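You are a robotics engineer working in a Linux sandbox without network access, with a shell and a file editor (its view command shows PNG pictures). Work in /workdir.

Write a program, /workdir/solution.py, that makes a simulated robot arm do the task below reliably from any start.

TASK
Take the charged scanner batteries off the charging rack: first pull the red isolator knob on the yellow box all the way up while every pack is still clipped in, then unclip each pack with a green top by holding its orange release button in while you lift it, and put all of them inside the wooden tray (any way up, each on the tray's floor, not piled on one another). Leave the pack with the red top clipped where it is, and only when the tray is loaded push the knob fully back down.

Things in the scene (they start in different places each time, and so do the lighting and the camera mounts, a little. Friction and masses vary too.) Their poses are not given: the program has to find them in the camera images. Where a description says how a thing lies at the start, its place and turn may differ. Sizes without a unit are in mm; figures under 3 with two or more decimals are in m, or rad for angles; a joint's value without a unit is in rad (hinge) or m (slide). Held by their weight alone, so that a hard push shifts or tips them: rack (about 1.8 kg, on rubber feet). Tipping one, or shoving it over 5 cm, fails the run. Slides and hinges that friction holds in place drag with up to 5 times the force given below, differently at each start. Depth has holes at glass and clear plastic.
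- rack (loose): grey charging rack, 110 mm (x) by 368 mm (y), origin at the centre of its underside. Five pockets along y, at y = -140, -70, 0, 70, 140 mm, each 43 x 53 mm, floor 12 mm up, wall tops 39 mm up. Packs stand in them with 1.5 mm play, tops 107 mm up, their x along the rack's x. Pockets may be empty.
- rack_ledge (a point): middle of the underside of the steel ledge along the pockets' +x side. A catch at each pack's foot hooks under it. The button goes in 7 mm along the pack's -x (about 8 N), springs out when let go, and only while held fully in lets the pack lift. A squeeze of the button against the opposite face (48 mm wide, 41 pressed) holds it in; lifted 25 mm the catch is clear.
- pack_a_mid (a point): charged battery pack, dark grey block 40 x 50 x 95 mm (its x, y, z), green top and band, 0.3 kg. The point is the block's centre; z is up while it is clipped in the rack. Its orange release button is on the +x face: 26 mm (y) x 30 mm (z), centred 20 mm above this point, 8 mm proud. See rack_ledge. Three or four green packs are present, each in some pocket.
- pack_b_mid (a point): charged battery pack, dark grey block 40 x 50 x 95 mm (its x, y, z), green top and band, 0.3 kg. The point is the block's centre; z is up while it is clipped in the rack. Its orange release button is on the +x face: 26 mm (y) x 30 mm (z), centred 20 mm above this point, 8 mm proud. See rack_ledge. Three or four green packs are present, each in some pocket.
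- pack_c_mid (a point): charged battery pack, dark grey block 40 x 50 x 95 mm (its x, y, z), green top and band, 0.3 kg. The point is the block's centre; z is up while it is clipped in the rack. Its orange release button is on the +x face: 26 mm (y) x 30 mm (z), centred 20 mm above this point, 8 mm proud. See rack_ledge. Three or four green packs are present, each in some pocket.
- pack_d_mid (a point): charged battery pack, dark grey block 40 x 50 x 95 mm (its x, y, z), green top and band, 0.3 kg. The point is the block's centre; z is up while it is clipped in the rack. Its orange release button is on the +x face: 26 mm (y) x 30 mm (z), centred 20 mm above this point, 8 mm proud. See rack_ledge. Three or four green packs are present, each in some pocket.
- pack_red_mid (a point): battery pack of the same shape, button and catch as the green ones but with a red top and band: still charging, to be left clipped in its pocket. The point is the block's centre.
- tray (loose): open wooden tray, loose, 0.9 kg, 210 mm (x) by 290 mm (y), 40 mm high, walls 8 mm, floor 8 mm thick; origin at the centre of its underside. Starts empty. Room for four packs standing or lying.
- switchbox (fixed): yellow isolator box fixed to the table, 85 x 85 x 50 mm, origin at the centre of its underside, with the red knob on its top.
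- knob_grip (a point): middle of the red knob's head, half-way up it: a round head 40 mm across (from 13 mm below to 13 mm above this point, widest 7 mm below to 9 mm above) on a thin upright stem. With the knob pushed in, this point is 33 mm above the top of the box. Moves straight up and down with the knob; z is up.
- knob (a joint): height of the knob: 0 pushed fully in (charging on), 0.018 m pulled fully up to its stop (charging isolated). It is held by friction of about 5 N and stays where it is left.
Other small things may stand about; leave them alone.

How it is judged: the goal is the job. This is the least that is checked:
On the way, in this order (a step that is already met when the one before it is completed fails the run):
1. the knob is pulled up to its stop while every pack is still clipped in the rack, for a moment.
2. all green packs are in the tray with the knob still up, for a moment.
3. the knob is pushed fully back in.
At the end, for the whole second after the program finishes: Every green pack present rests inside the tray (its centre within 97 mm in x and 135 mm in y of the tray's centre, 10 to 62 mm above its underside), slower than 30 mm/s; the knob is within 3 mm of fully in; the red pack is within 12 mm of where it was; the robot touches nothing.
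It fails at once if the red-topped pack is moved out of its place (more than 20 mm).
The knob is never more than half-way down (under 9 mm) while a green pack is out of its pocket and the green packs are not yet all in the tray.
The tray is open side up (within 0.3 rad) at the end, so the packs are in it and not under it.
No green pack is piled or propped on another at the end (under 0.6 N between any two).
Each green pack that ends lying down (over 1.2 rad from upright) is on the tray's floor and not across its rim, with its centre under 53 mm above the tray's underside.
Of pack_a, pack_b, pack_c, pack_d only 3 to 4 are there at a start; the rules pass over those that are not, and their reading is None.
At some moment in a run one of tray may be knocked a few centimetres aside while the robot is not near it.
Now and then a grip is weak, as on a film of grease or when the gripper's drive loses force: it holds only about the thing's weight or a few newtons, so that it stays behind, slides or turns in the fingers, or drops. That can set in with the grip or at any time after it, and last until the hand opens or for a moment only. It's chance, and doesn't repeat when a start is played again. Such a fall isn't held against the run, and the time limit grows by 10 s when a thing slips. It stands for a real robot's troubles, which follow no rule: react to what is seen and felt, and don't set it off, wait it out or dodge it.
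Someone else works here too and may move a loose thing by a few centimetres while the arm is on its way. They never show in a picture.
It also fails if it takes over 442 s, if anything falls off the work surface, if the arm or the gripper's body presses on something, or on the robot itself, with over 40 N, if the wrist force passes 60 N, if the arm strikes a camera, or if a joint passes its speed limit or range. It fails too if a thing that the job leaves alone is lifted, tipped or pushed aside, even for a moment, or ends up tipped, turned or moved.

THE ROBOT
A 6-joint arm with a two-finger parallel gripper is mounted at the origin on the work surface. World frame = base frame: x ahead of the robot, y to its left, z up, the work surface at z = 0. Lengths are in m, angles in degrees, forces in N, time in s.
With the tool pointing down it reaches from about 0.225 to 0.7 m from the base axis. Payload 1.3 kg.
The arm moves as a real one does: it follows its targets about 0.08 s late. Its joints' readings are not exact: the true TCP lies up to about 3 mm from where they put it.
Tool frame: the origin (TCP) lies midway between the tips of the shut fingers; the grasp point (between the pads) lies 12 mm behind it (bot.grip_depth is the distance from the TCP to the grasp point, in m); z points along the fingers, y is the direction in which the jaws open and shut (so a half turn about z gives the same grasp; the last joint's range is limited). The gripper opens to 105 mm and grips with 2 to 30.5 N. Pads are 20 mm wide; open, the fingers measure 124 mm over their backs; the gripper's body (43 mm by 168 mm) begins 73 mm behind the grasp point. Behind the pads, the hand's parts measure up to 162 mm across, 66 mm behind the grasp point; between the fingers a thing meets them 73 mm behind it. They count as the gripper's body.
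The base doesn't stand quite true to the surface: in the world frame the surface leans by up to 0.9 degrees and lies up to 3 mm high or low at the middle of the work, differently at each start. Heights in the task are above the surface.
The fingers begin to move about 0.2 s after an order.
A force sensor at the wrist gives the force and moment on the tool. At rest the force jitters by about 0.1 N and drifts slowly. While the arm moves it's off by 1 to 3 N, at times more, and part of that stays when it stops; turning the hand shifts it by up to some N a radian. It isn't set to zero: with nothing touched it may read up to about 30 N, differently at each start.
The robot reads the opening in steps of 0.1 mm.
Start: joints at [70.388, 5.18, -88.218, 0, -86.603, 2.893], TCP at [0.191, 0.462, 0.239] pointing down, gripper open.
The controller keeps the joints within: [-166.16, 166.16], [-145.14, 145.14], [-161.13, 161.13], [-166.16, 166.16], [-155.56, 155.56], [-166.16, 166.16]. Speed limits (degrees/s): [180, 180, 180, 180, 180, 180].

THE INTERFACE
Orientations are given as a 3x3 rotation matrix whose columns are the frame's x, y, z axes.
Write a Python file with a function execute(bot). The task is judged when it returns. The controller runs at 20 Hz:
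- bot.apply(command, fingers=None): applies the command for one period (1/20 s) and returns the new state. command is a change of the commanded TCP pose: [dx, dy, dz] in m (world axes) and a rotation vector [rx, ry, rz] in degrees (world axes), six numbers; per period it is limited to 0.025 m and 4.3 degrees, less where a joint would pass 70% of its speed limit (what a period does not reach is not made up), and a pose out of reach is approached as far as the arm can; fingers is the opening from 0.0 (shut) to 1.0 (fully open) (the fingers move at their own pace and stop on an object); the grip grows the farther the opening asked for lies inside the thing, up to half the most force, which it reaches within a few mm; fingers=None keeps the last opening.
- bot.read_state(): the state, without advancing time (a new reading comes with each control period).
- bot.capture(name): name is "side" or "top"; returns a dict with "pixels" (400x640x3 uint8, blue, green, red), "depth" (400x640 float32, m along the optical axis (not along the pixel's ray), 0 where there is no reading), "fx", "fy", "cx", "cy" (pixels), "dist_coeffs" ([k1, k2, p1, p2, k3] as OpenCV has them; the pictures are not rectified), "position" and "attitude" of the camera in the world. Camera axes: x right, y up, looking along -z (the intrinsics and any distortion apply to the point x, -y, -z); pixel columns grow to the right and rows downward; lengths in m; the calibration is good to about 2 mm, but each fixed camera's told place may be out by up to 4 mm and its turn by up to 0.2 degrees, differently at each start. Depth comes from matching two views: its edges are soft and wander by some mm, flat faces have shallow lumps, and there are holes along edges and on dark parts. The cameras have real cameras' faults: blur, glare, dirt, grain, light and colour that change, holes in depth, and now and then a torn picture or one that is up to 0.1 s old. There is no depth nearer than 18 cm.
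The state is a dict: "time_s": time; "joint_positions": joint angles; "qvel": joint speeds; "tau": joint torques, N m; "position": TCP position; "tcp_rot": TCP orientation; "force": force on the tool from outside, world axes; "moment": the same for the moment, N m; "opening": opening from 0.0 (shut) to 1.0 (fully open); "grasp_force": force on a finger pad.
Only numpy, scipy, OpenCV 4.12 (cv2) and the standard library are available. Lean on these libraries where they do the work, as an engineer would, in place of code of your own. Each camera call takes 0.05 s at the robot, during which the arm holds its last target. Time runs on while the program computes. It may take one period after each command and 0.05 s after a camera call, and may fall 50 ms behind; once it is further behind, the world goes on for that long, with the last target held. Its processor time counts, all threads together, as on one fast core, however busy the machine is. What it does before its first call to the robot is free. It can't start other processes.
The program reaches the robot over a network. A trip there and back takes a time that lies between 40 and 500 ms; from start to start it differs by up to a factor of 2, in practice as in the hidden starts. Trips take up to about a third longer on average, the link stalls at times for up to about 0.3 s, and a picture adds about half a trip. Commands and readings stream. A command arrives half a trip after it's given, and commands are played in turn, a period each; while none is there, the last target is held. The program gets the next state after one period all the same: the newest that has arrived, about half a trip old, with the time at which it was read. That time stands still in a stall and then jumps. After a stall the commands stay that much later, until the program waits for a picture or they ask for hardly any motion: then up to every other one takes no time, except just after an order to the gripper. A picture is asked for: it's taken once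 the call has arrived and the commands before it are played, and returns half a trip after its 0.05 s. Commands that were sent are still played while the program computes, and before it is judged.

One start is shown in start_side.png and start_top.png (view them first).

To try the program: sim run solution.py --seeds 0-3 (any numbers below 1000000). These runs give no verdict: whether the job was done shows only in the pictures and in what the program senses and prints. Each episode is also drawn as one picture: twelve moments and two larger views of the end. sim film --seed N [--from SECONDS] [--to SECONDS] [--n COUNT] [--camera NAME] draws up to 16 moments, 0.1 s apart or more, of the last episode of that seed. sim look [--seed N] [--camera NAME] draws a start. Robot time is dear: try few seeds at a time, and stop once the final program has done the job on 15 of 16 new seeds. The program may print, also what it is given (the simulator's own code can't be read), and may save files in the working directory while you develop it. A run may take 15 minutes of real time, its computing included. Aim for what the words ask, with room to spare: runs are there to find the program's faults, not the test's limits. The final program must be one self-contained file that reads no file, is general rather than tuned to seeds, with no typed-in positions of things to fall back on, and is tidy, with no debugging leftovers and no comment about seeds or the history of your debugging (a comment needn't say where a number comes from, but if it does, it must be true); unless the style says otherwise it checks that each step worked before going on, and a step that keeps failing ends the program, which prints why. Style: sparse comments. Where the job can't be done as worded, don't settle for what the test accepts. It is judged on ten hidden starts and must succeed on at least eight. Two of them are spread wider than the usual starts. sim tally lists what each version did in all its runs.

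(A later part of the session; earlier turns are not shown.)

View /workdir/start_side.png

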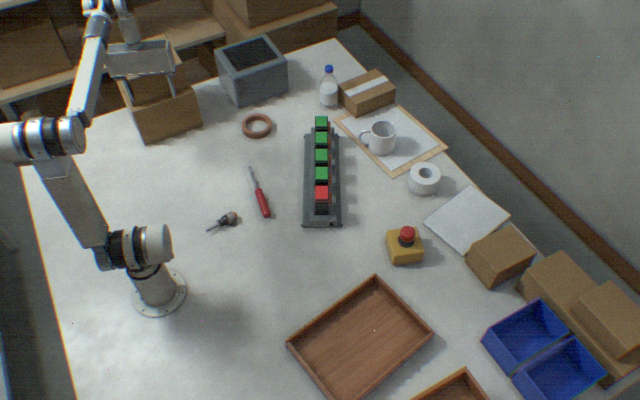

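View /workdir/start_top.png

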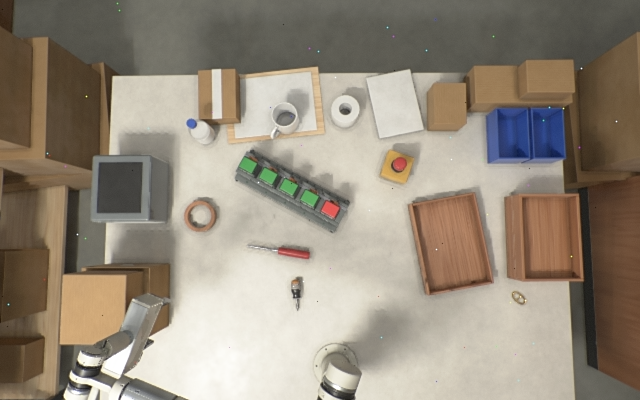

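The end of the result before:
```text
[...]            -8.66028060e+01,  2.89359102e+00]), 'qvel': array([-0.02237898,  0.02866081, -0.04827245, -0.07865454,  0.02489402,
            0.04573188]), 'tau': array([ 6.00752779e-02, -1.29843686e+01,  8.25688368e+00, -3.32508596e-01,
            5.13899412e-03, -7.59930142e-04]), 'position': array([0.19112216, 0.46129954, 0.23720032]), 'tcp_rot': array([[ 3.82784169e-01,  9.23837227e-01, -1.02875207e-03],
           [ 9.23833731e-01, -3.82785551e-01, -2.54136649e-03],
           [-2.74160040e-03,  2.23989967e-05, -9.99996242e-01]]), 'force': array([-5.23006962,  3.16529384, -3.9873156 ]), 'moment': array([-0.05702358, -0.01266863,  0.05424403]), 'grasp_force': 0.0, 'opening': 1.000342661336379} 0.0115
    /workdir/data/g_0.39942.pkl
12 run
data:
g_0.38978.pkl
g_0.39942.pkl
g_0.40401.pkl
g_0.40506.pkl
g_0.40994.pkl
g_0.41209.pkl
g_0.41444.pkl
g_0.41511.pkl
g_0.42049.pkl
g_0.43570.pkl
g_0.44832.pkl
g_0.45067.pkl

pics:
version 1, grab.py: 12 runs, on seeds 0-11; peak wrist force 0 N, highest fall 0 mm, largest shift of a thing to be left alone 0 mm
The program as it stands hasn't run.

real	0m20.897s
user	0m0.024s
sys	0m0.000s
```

```bash
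cd /workdir; i=0; for n in 41511 41444 40506 40401 41209 40994 45067 38978 43570 42049 44832 39942; do mv data/g_0.$n.pkl data/s$i.pkl; i=$((i+1)); done
cat > v.py <<'E'
import pickle,cv2,numpy as np
D=[pickle.load(open(f'data/s{i}.pkl','rb')) for i in range(12)]
for c in('top','side'):
    im=[d[c][0]['pixels'] for d in D]
    cv2.imwrite(f'm_{c}.png',np.vstack([np.hstack(im[i:i+3]) for i in range(0,12,3)]))
    print({k:v for k,v in D[0][c][0].items() if k not in('pixels','depth')})
E
python3 v.py
```

View /workdir/m_top.png

View /workdir/m_side.png

```text
{'fx': 390.7, 'fy': 390.15, 'cx': 324.14, 'cy': 202.49, 'dist_coeffs': array([-0.05513,  0.06234, -0.00062,  0.00087, -0.02063]), 'position': array([0.41510559, 0.01446306, 1.23244028]), 'attitude': array([[-0.00593239,  0.99719056, -0.07467128],
       [-0.99996391, -0.0063698 , -0.00562102],
       [-0.00608087,  0.07463524,  0.99719236]])}
{'fx': 508.73333333333335, 'fy': 508.5, 'cx': 319.14444444444445, 'cy': 198.42222222222222, 'dist_coeffs': array([0., 0., 0., 0., 0.]), 'position': array([ 0.07477784, -0.75875718,  1.16532955]), 'attitude': array([[ 0.87735274,  0.37026091, -0.30521964],
       [-0.47984435,  0.67864483, -0.55604909],
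       [ 0.00125249,  0.63430912,  0.77307851]])}
```

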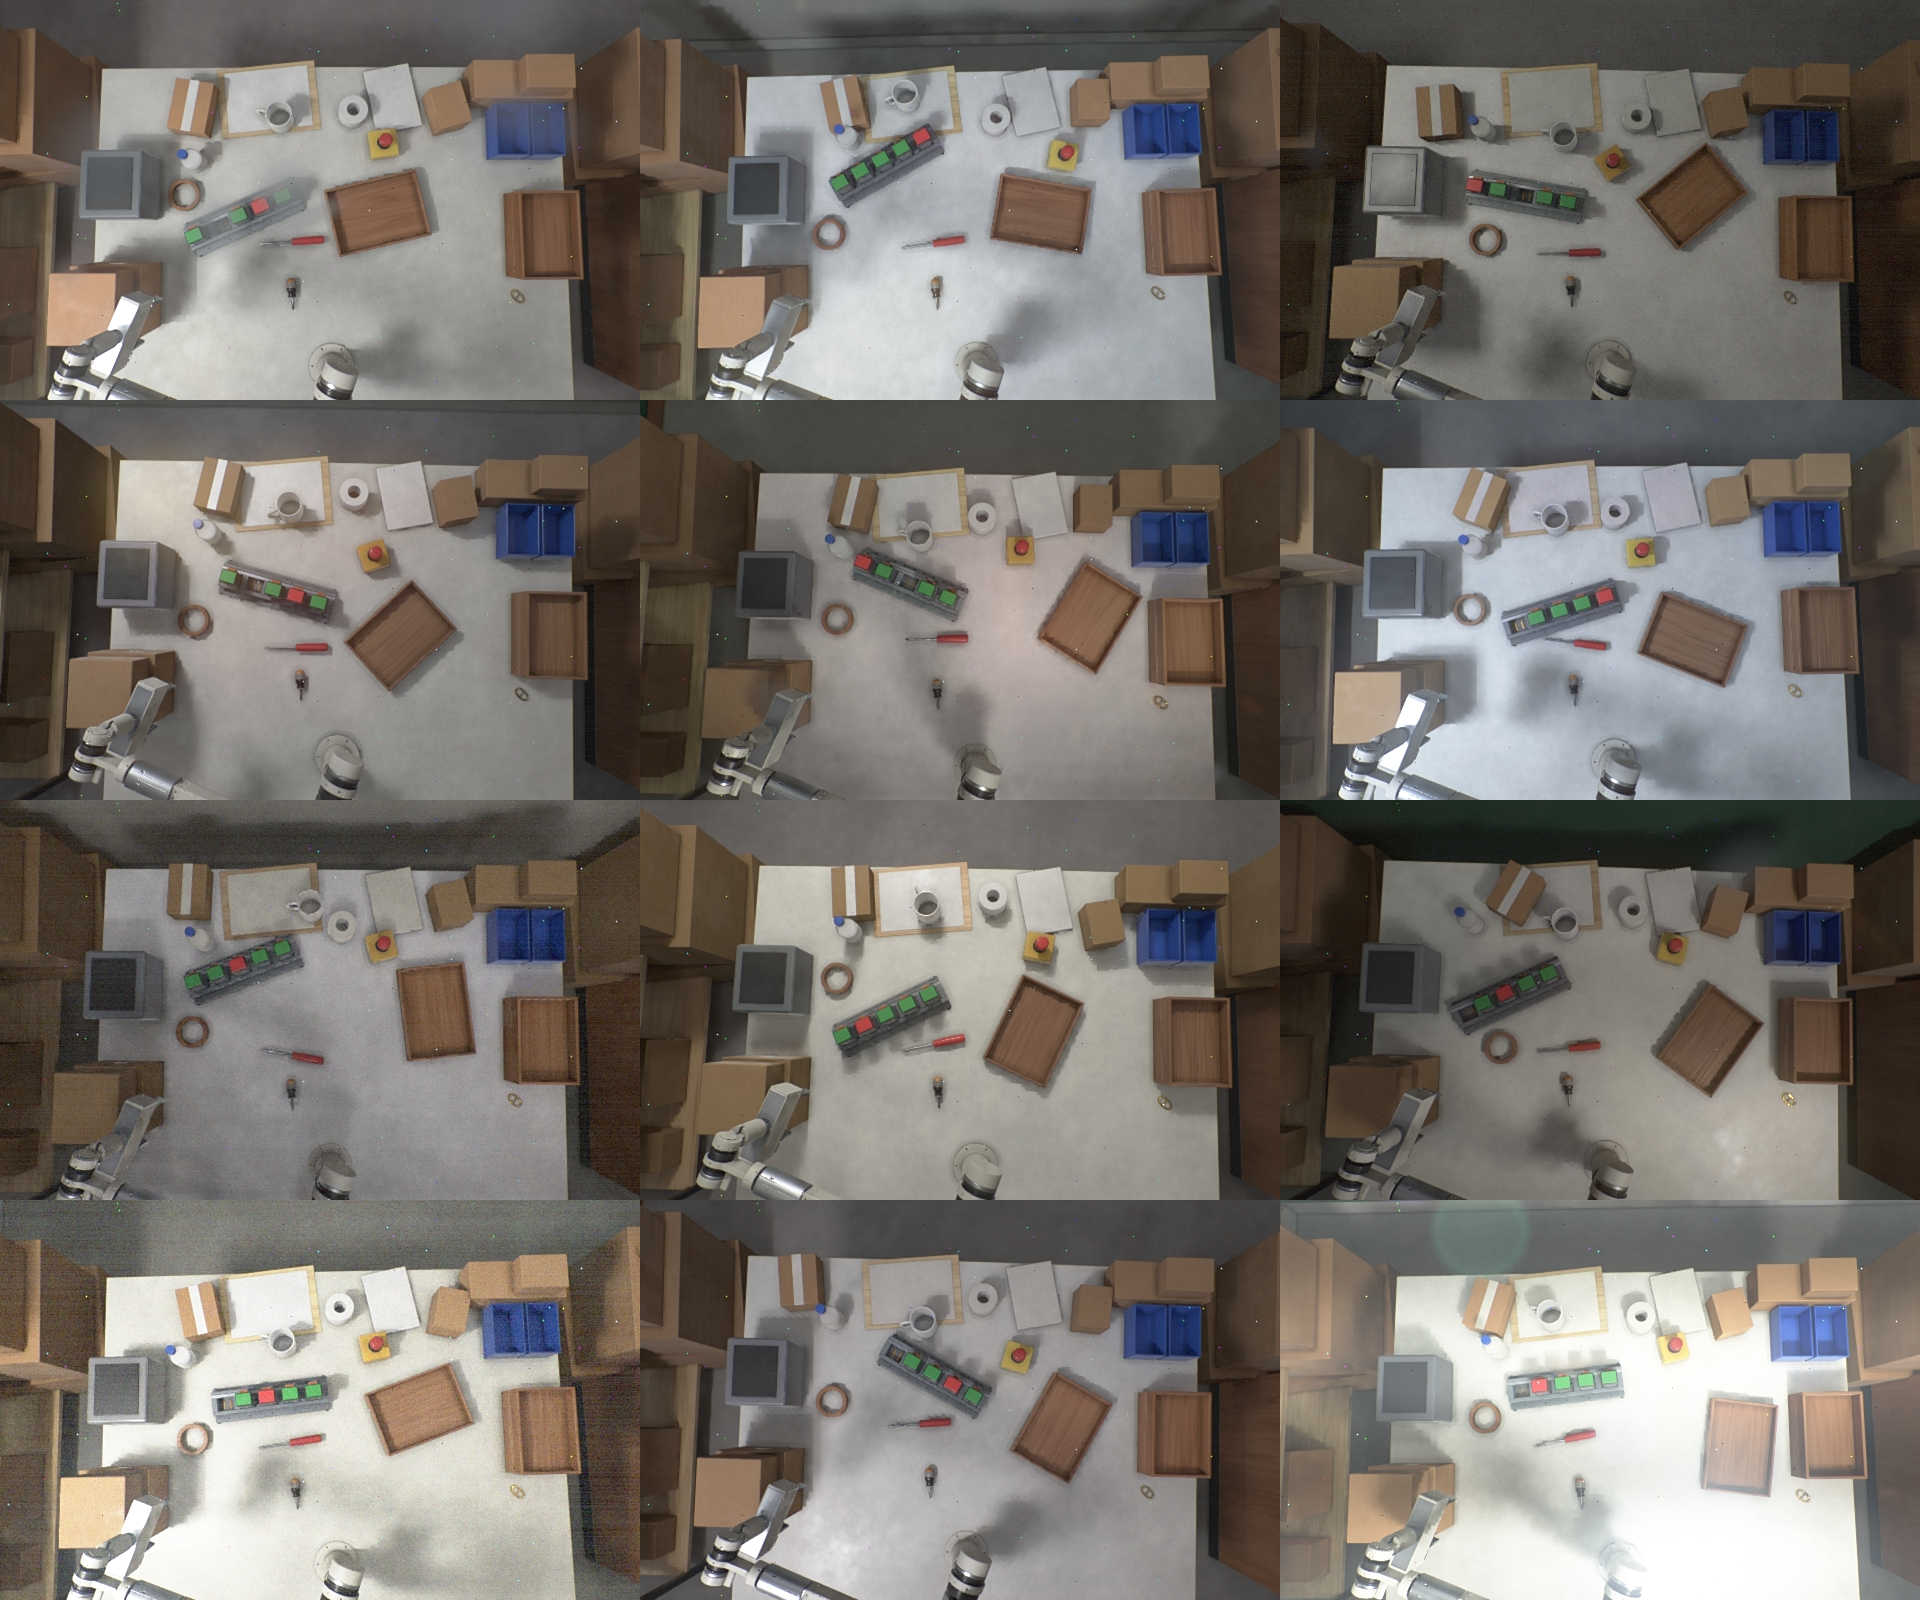

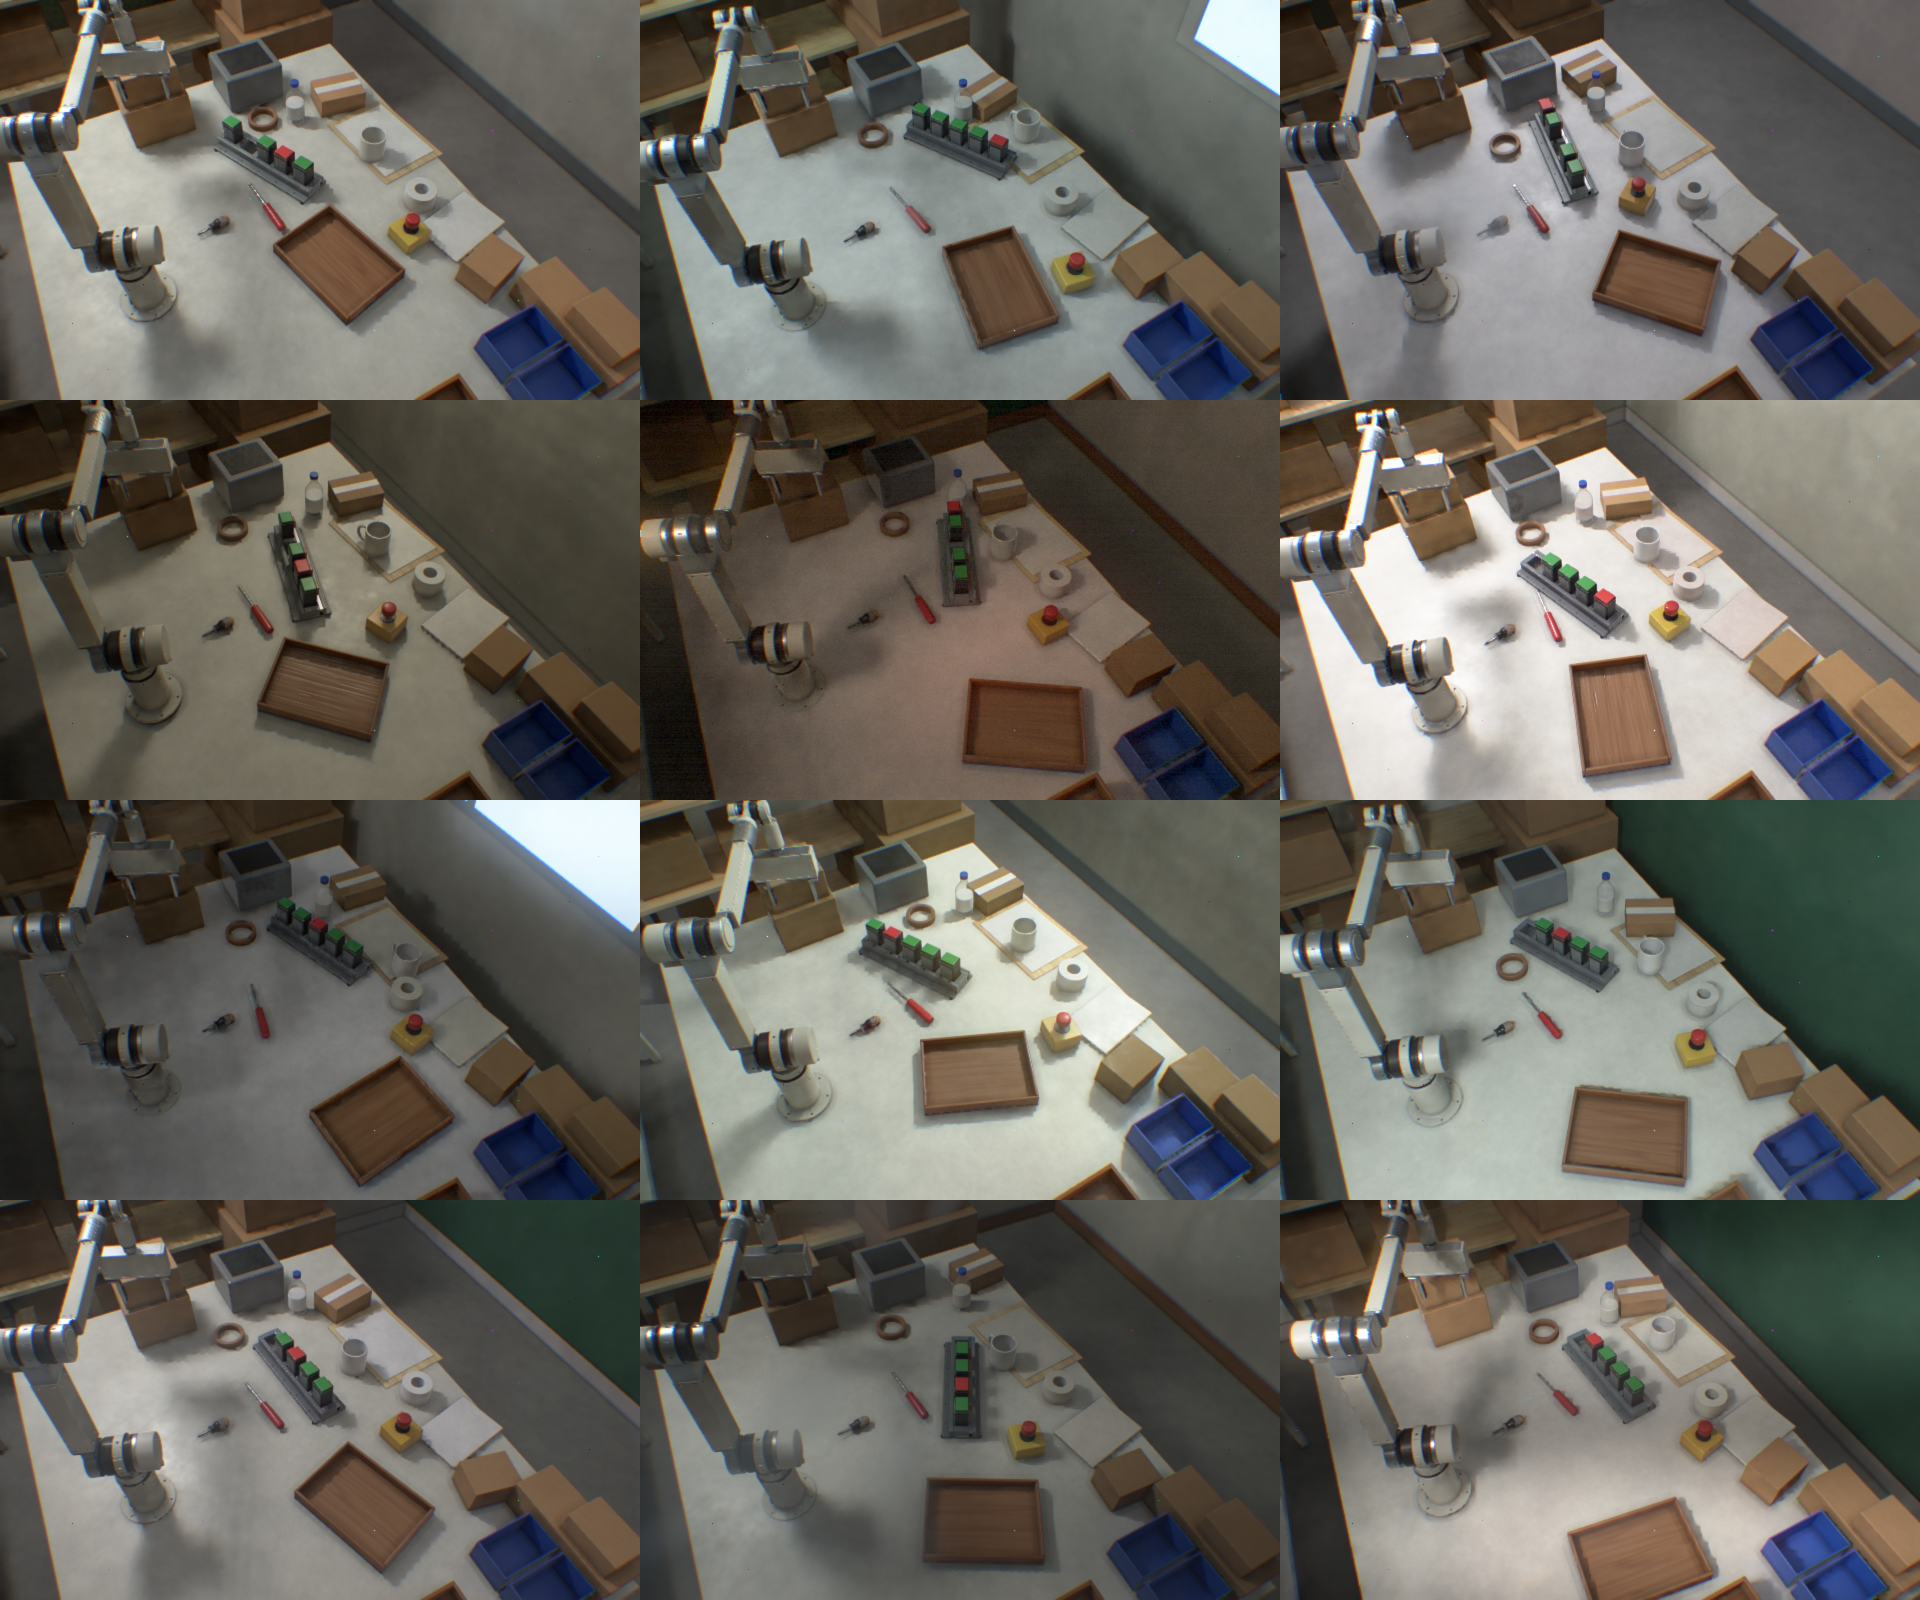

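```bash
cd /workdir; cat > v2.py <<'E'
import pickle,cv2,numpy as np
D=[pickle.load(open(f'data/s{i}.pkl','rb')) for i in range(12)]
def cloud(c,dep):
    K=np.array([[c['fx'],0,c['cx']],[0,c['fy'],c['cy']],[0,0,1]])
    u,v=np.meshgrid(np.arange(640.),np.arange(400.))
    n=cv2.undistortPoints(np.stack([u,v],-1).reshape(-1,1,2),K,c['dist_coeffs']).reshape(400,640,2)
    r=np.dstack([n[...,0],-n[...,1],-np.ones((400,640))])@c['attitude'].T
    return c['position']+r*dep[...,None]
out={'top':[],'side':[]}
for i,d in enumerate(D):
  for cam in('top','side'):
    c=d[cam][0]; P=cloud(c,c['depth']); ok=(c['depth']>0)&(abs(P[...,2])<.03)&(P[...,0]>0.1)&(P[...,0]<.7)&(abs(P[...,1])<.5)
    Q=P[ok];A=np.c_[Q[:,0]-.4,Q[:,1],np.ones(len(Q))];w=np.ones(len(Q),bool)
    for t in(.01,.006,.004,.004): p=np.linalg.lstsq(A[w],Q[w,2],rcond=None)[0]; r=Q[:,2]-A@p; w=abs(r)<t
    dd=(d[cam][1]['depth']-c['depth'])[ok&(d[cam][1]['depth']>0)]
    print(i,cam,p.round(4),r[w].std().round(4),w.mean().round(2),np.median(abs(dd)),np.median(dd), [x['pixels'].mean().round(1) for x in d[cam]])
    h=P[...,2]-(p[0]*(P[...,0]-.4)+p[1]*P[...,1]+p[2])
    im=cv2.applyColorMap(np.clip((h+.01)/.13*255,0,255).astype('u1'),cv2.COLORMAP_TURBO); im[c['depth']==0]=0
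    if i in(0,2,11):
        s=(slice(110,310),slice(170,500)) if cam=='top' else (slice(90,290),slice(170,500))
        out[cam].append(cv2.resize(np.hstack([c['pixels'][s],im[s]]),None,fx=3,fy=3,interpolation=cv2.INTER_NEAREST))
for k in out: cv2.imwrite(f'm_{k}.png',np.vstack(out[k]))
E
python3 v2.py
```

View /workdir/m_top.png

View /workdir/m_side.png

```text
0 top [0.0005 0.0101 0.0054] 0.0021 0.69 0.002619505 -8.4877014e-05 [np.float64(120.1), np.float64(110.9), np.float64(110.9)]
0 side [-0.0012  0.0119  0.0041] 0.0022 0.61 0.0032966137 3.6239624e-05 [np.float64(109.0), np.float64(109.0), np.float64(109.0)]
1 top [-0.0129  0.0005  0.0048] 0.0021 0.68 0.002678156 -4.4107437e-06 [np.float64(122.2), np.float64(116.0), np.float64(115.8)]
1 side [-0.0078 -0.0014  0.0043] 0.0022 0.58 0.0034065247 -9.5784664e-05 [np.float64(106.2), np.float64(106.3), np.float64(106.4)]
2 top [0.0066 0.0087 0.0083] 0.0021 0.68 0.0026401281 2.0623207e-05 [np.float64(80.7), np.float64(93.7), np.float64(89.4)]
2 side [0.0113 0.0107 0.0025] 0.0022 0.6 0.003458023 -0.00016129017 [np.float64(104.1), np.float64(104.1), np.float64(104.1)]
3 top [0.0148 0.0017 0.0006] 0.0021 0.66 0.0026957989 -2.6762486e-05 [np.float64(104.9), np.float64(104.9), np.float64(109.1)]
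3 side [ 0.0153  0.0009 -0.0029] 0.0021 0.58 0.0032720566 2.6464462e-05 [np.float64(73.9), np.float64(73.9), np.float64(73.8)]
4 top [-0.0056 -0.003  -0.0037] 0.0021 0.65 0.0027128458 8.46386e-06 [np.float64(96.7), np.float64(96.7), np.float64(96.7)]
4 side [-0.0074 -0.0039 -0.0004] 0.0022 0.56 0.0033957362 1.0669231e-05 [np.float64(64.6), np.float64(64.6), np.float64(64.6)]
5 top [-0.0029  0.0126 -0.0026] 0.0021 0.65 0.0026650429 -0.0001924038 [np.float64(122.9), np.float64(124.1), np.float64(124.1)]
5 side [0.0008 0.013  0.0029] 0.0022 0.57 0.0034070015 -0.00020897388 [np.float64(148.7), np.float64(148.8), np.float64(148.8)]
6 top [-0.0083 -0.0003  0.0049] 0.0021 0.68 0.002625525 0.00020307302 [np.float64(97.1), np.float64(96.9), np.float64(89.9)]
6 side [-0.0044  0.0013  0.006 ] 0.0022 0.59 0.0033638477 3.4332275e-05 [np.float64(77.7), np.float64(79.7), np.float64(80.8)]
7 top [ 0.0099  0.011  -0.0019] 0.0021 0.67 0.0025937557 9.417534e-06 [np.float64(114.8), np.float64(106.2), np.float64(98.8)]
7 side [0.0071 0.0144 0.0061] 0.0022 0.6 0.0033832788 1.2934208e-05 [np.float64(124.8), np.float64(124.7), np.float64(124.9)]
8 top [-0.0055 -0.0038 -0.0006] 0.0021 0.65 0.002709508 0.00017797947 [np.float64(79.8), np.float64(76.4), np.float64(77.7)]
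8 side [-0.0062 -0.0061 -0.0014] 0.0022 0.57 0.003465414 -2.1576881e-05 [np.float64(103.6), np.float64(103.6), np.float64(103.6)]
9 top [-0.0071 -0.0061  0.0004] 0.0021 0.65 0.0027124882 9.691715e-05 [np.float64(152.7), np.float64(169.7), np.float64(155.4)]
9 side [-0.0082 -0.0037 -0.0023] 0.0022 0.56 0.0033829212 -0.00011366606 [np.float64(97.1), np.float64(97.0), np.float64(97.0)]
10 top [-0.0093  0.0071  0.0062] 0.0021 0.67 0.0027413964 -0.00012671947 [np.float64(108.5), np.float64(117.3), np.float64(116.9)]
10 side [-0.0112  0.0055  0.0101] 0.0022 0.58 0.003394127 2.8729439e-05 [np.float64(77.6), np.float64(77.8), np.float64(77.6)]
11 top [ 0.0027 -0.0071 -0.0017] 0.0021 0.65 0.0027359128 -0.00019288063 [np.float64(170.8), np.float64(170.3), np.float64(170.1)]
11 side [ 0.0046 -0.006  -0.0036] 0.0022 0.53 0.0034908056 8.6426735e-05 [np.float64(101.8), np.float64(102.4), np.float64(102.1)]
```

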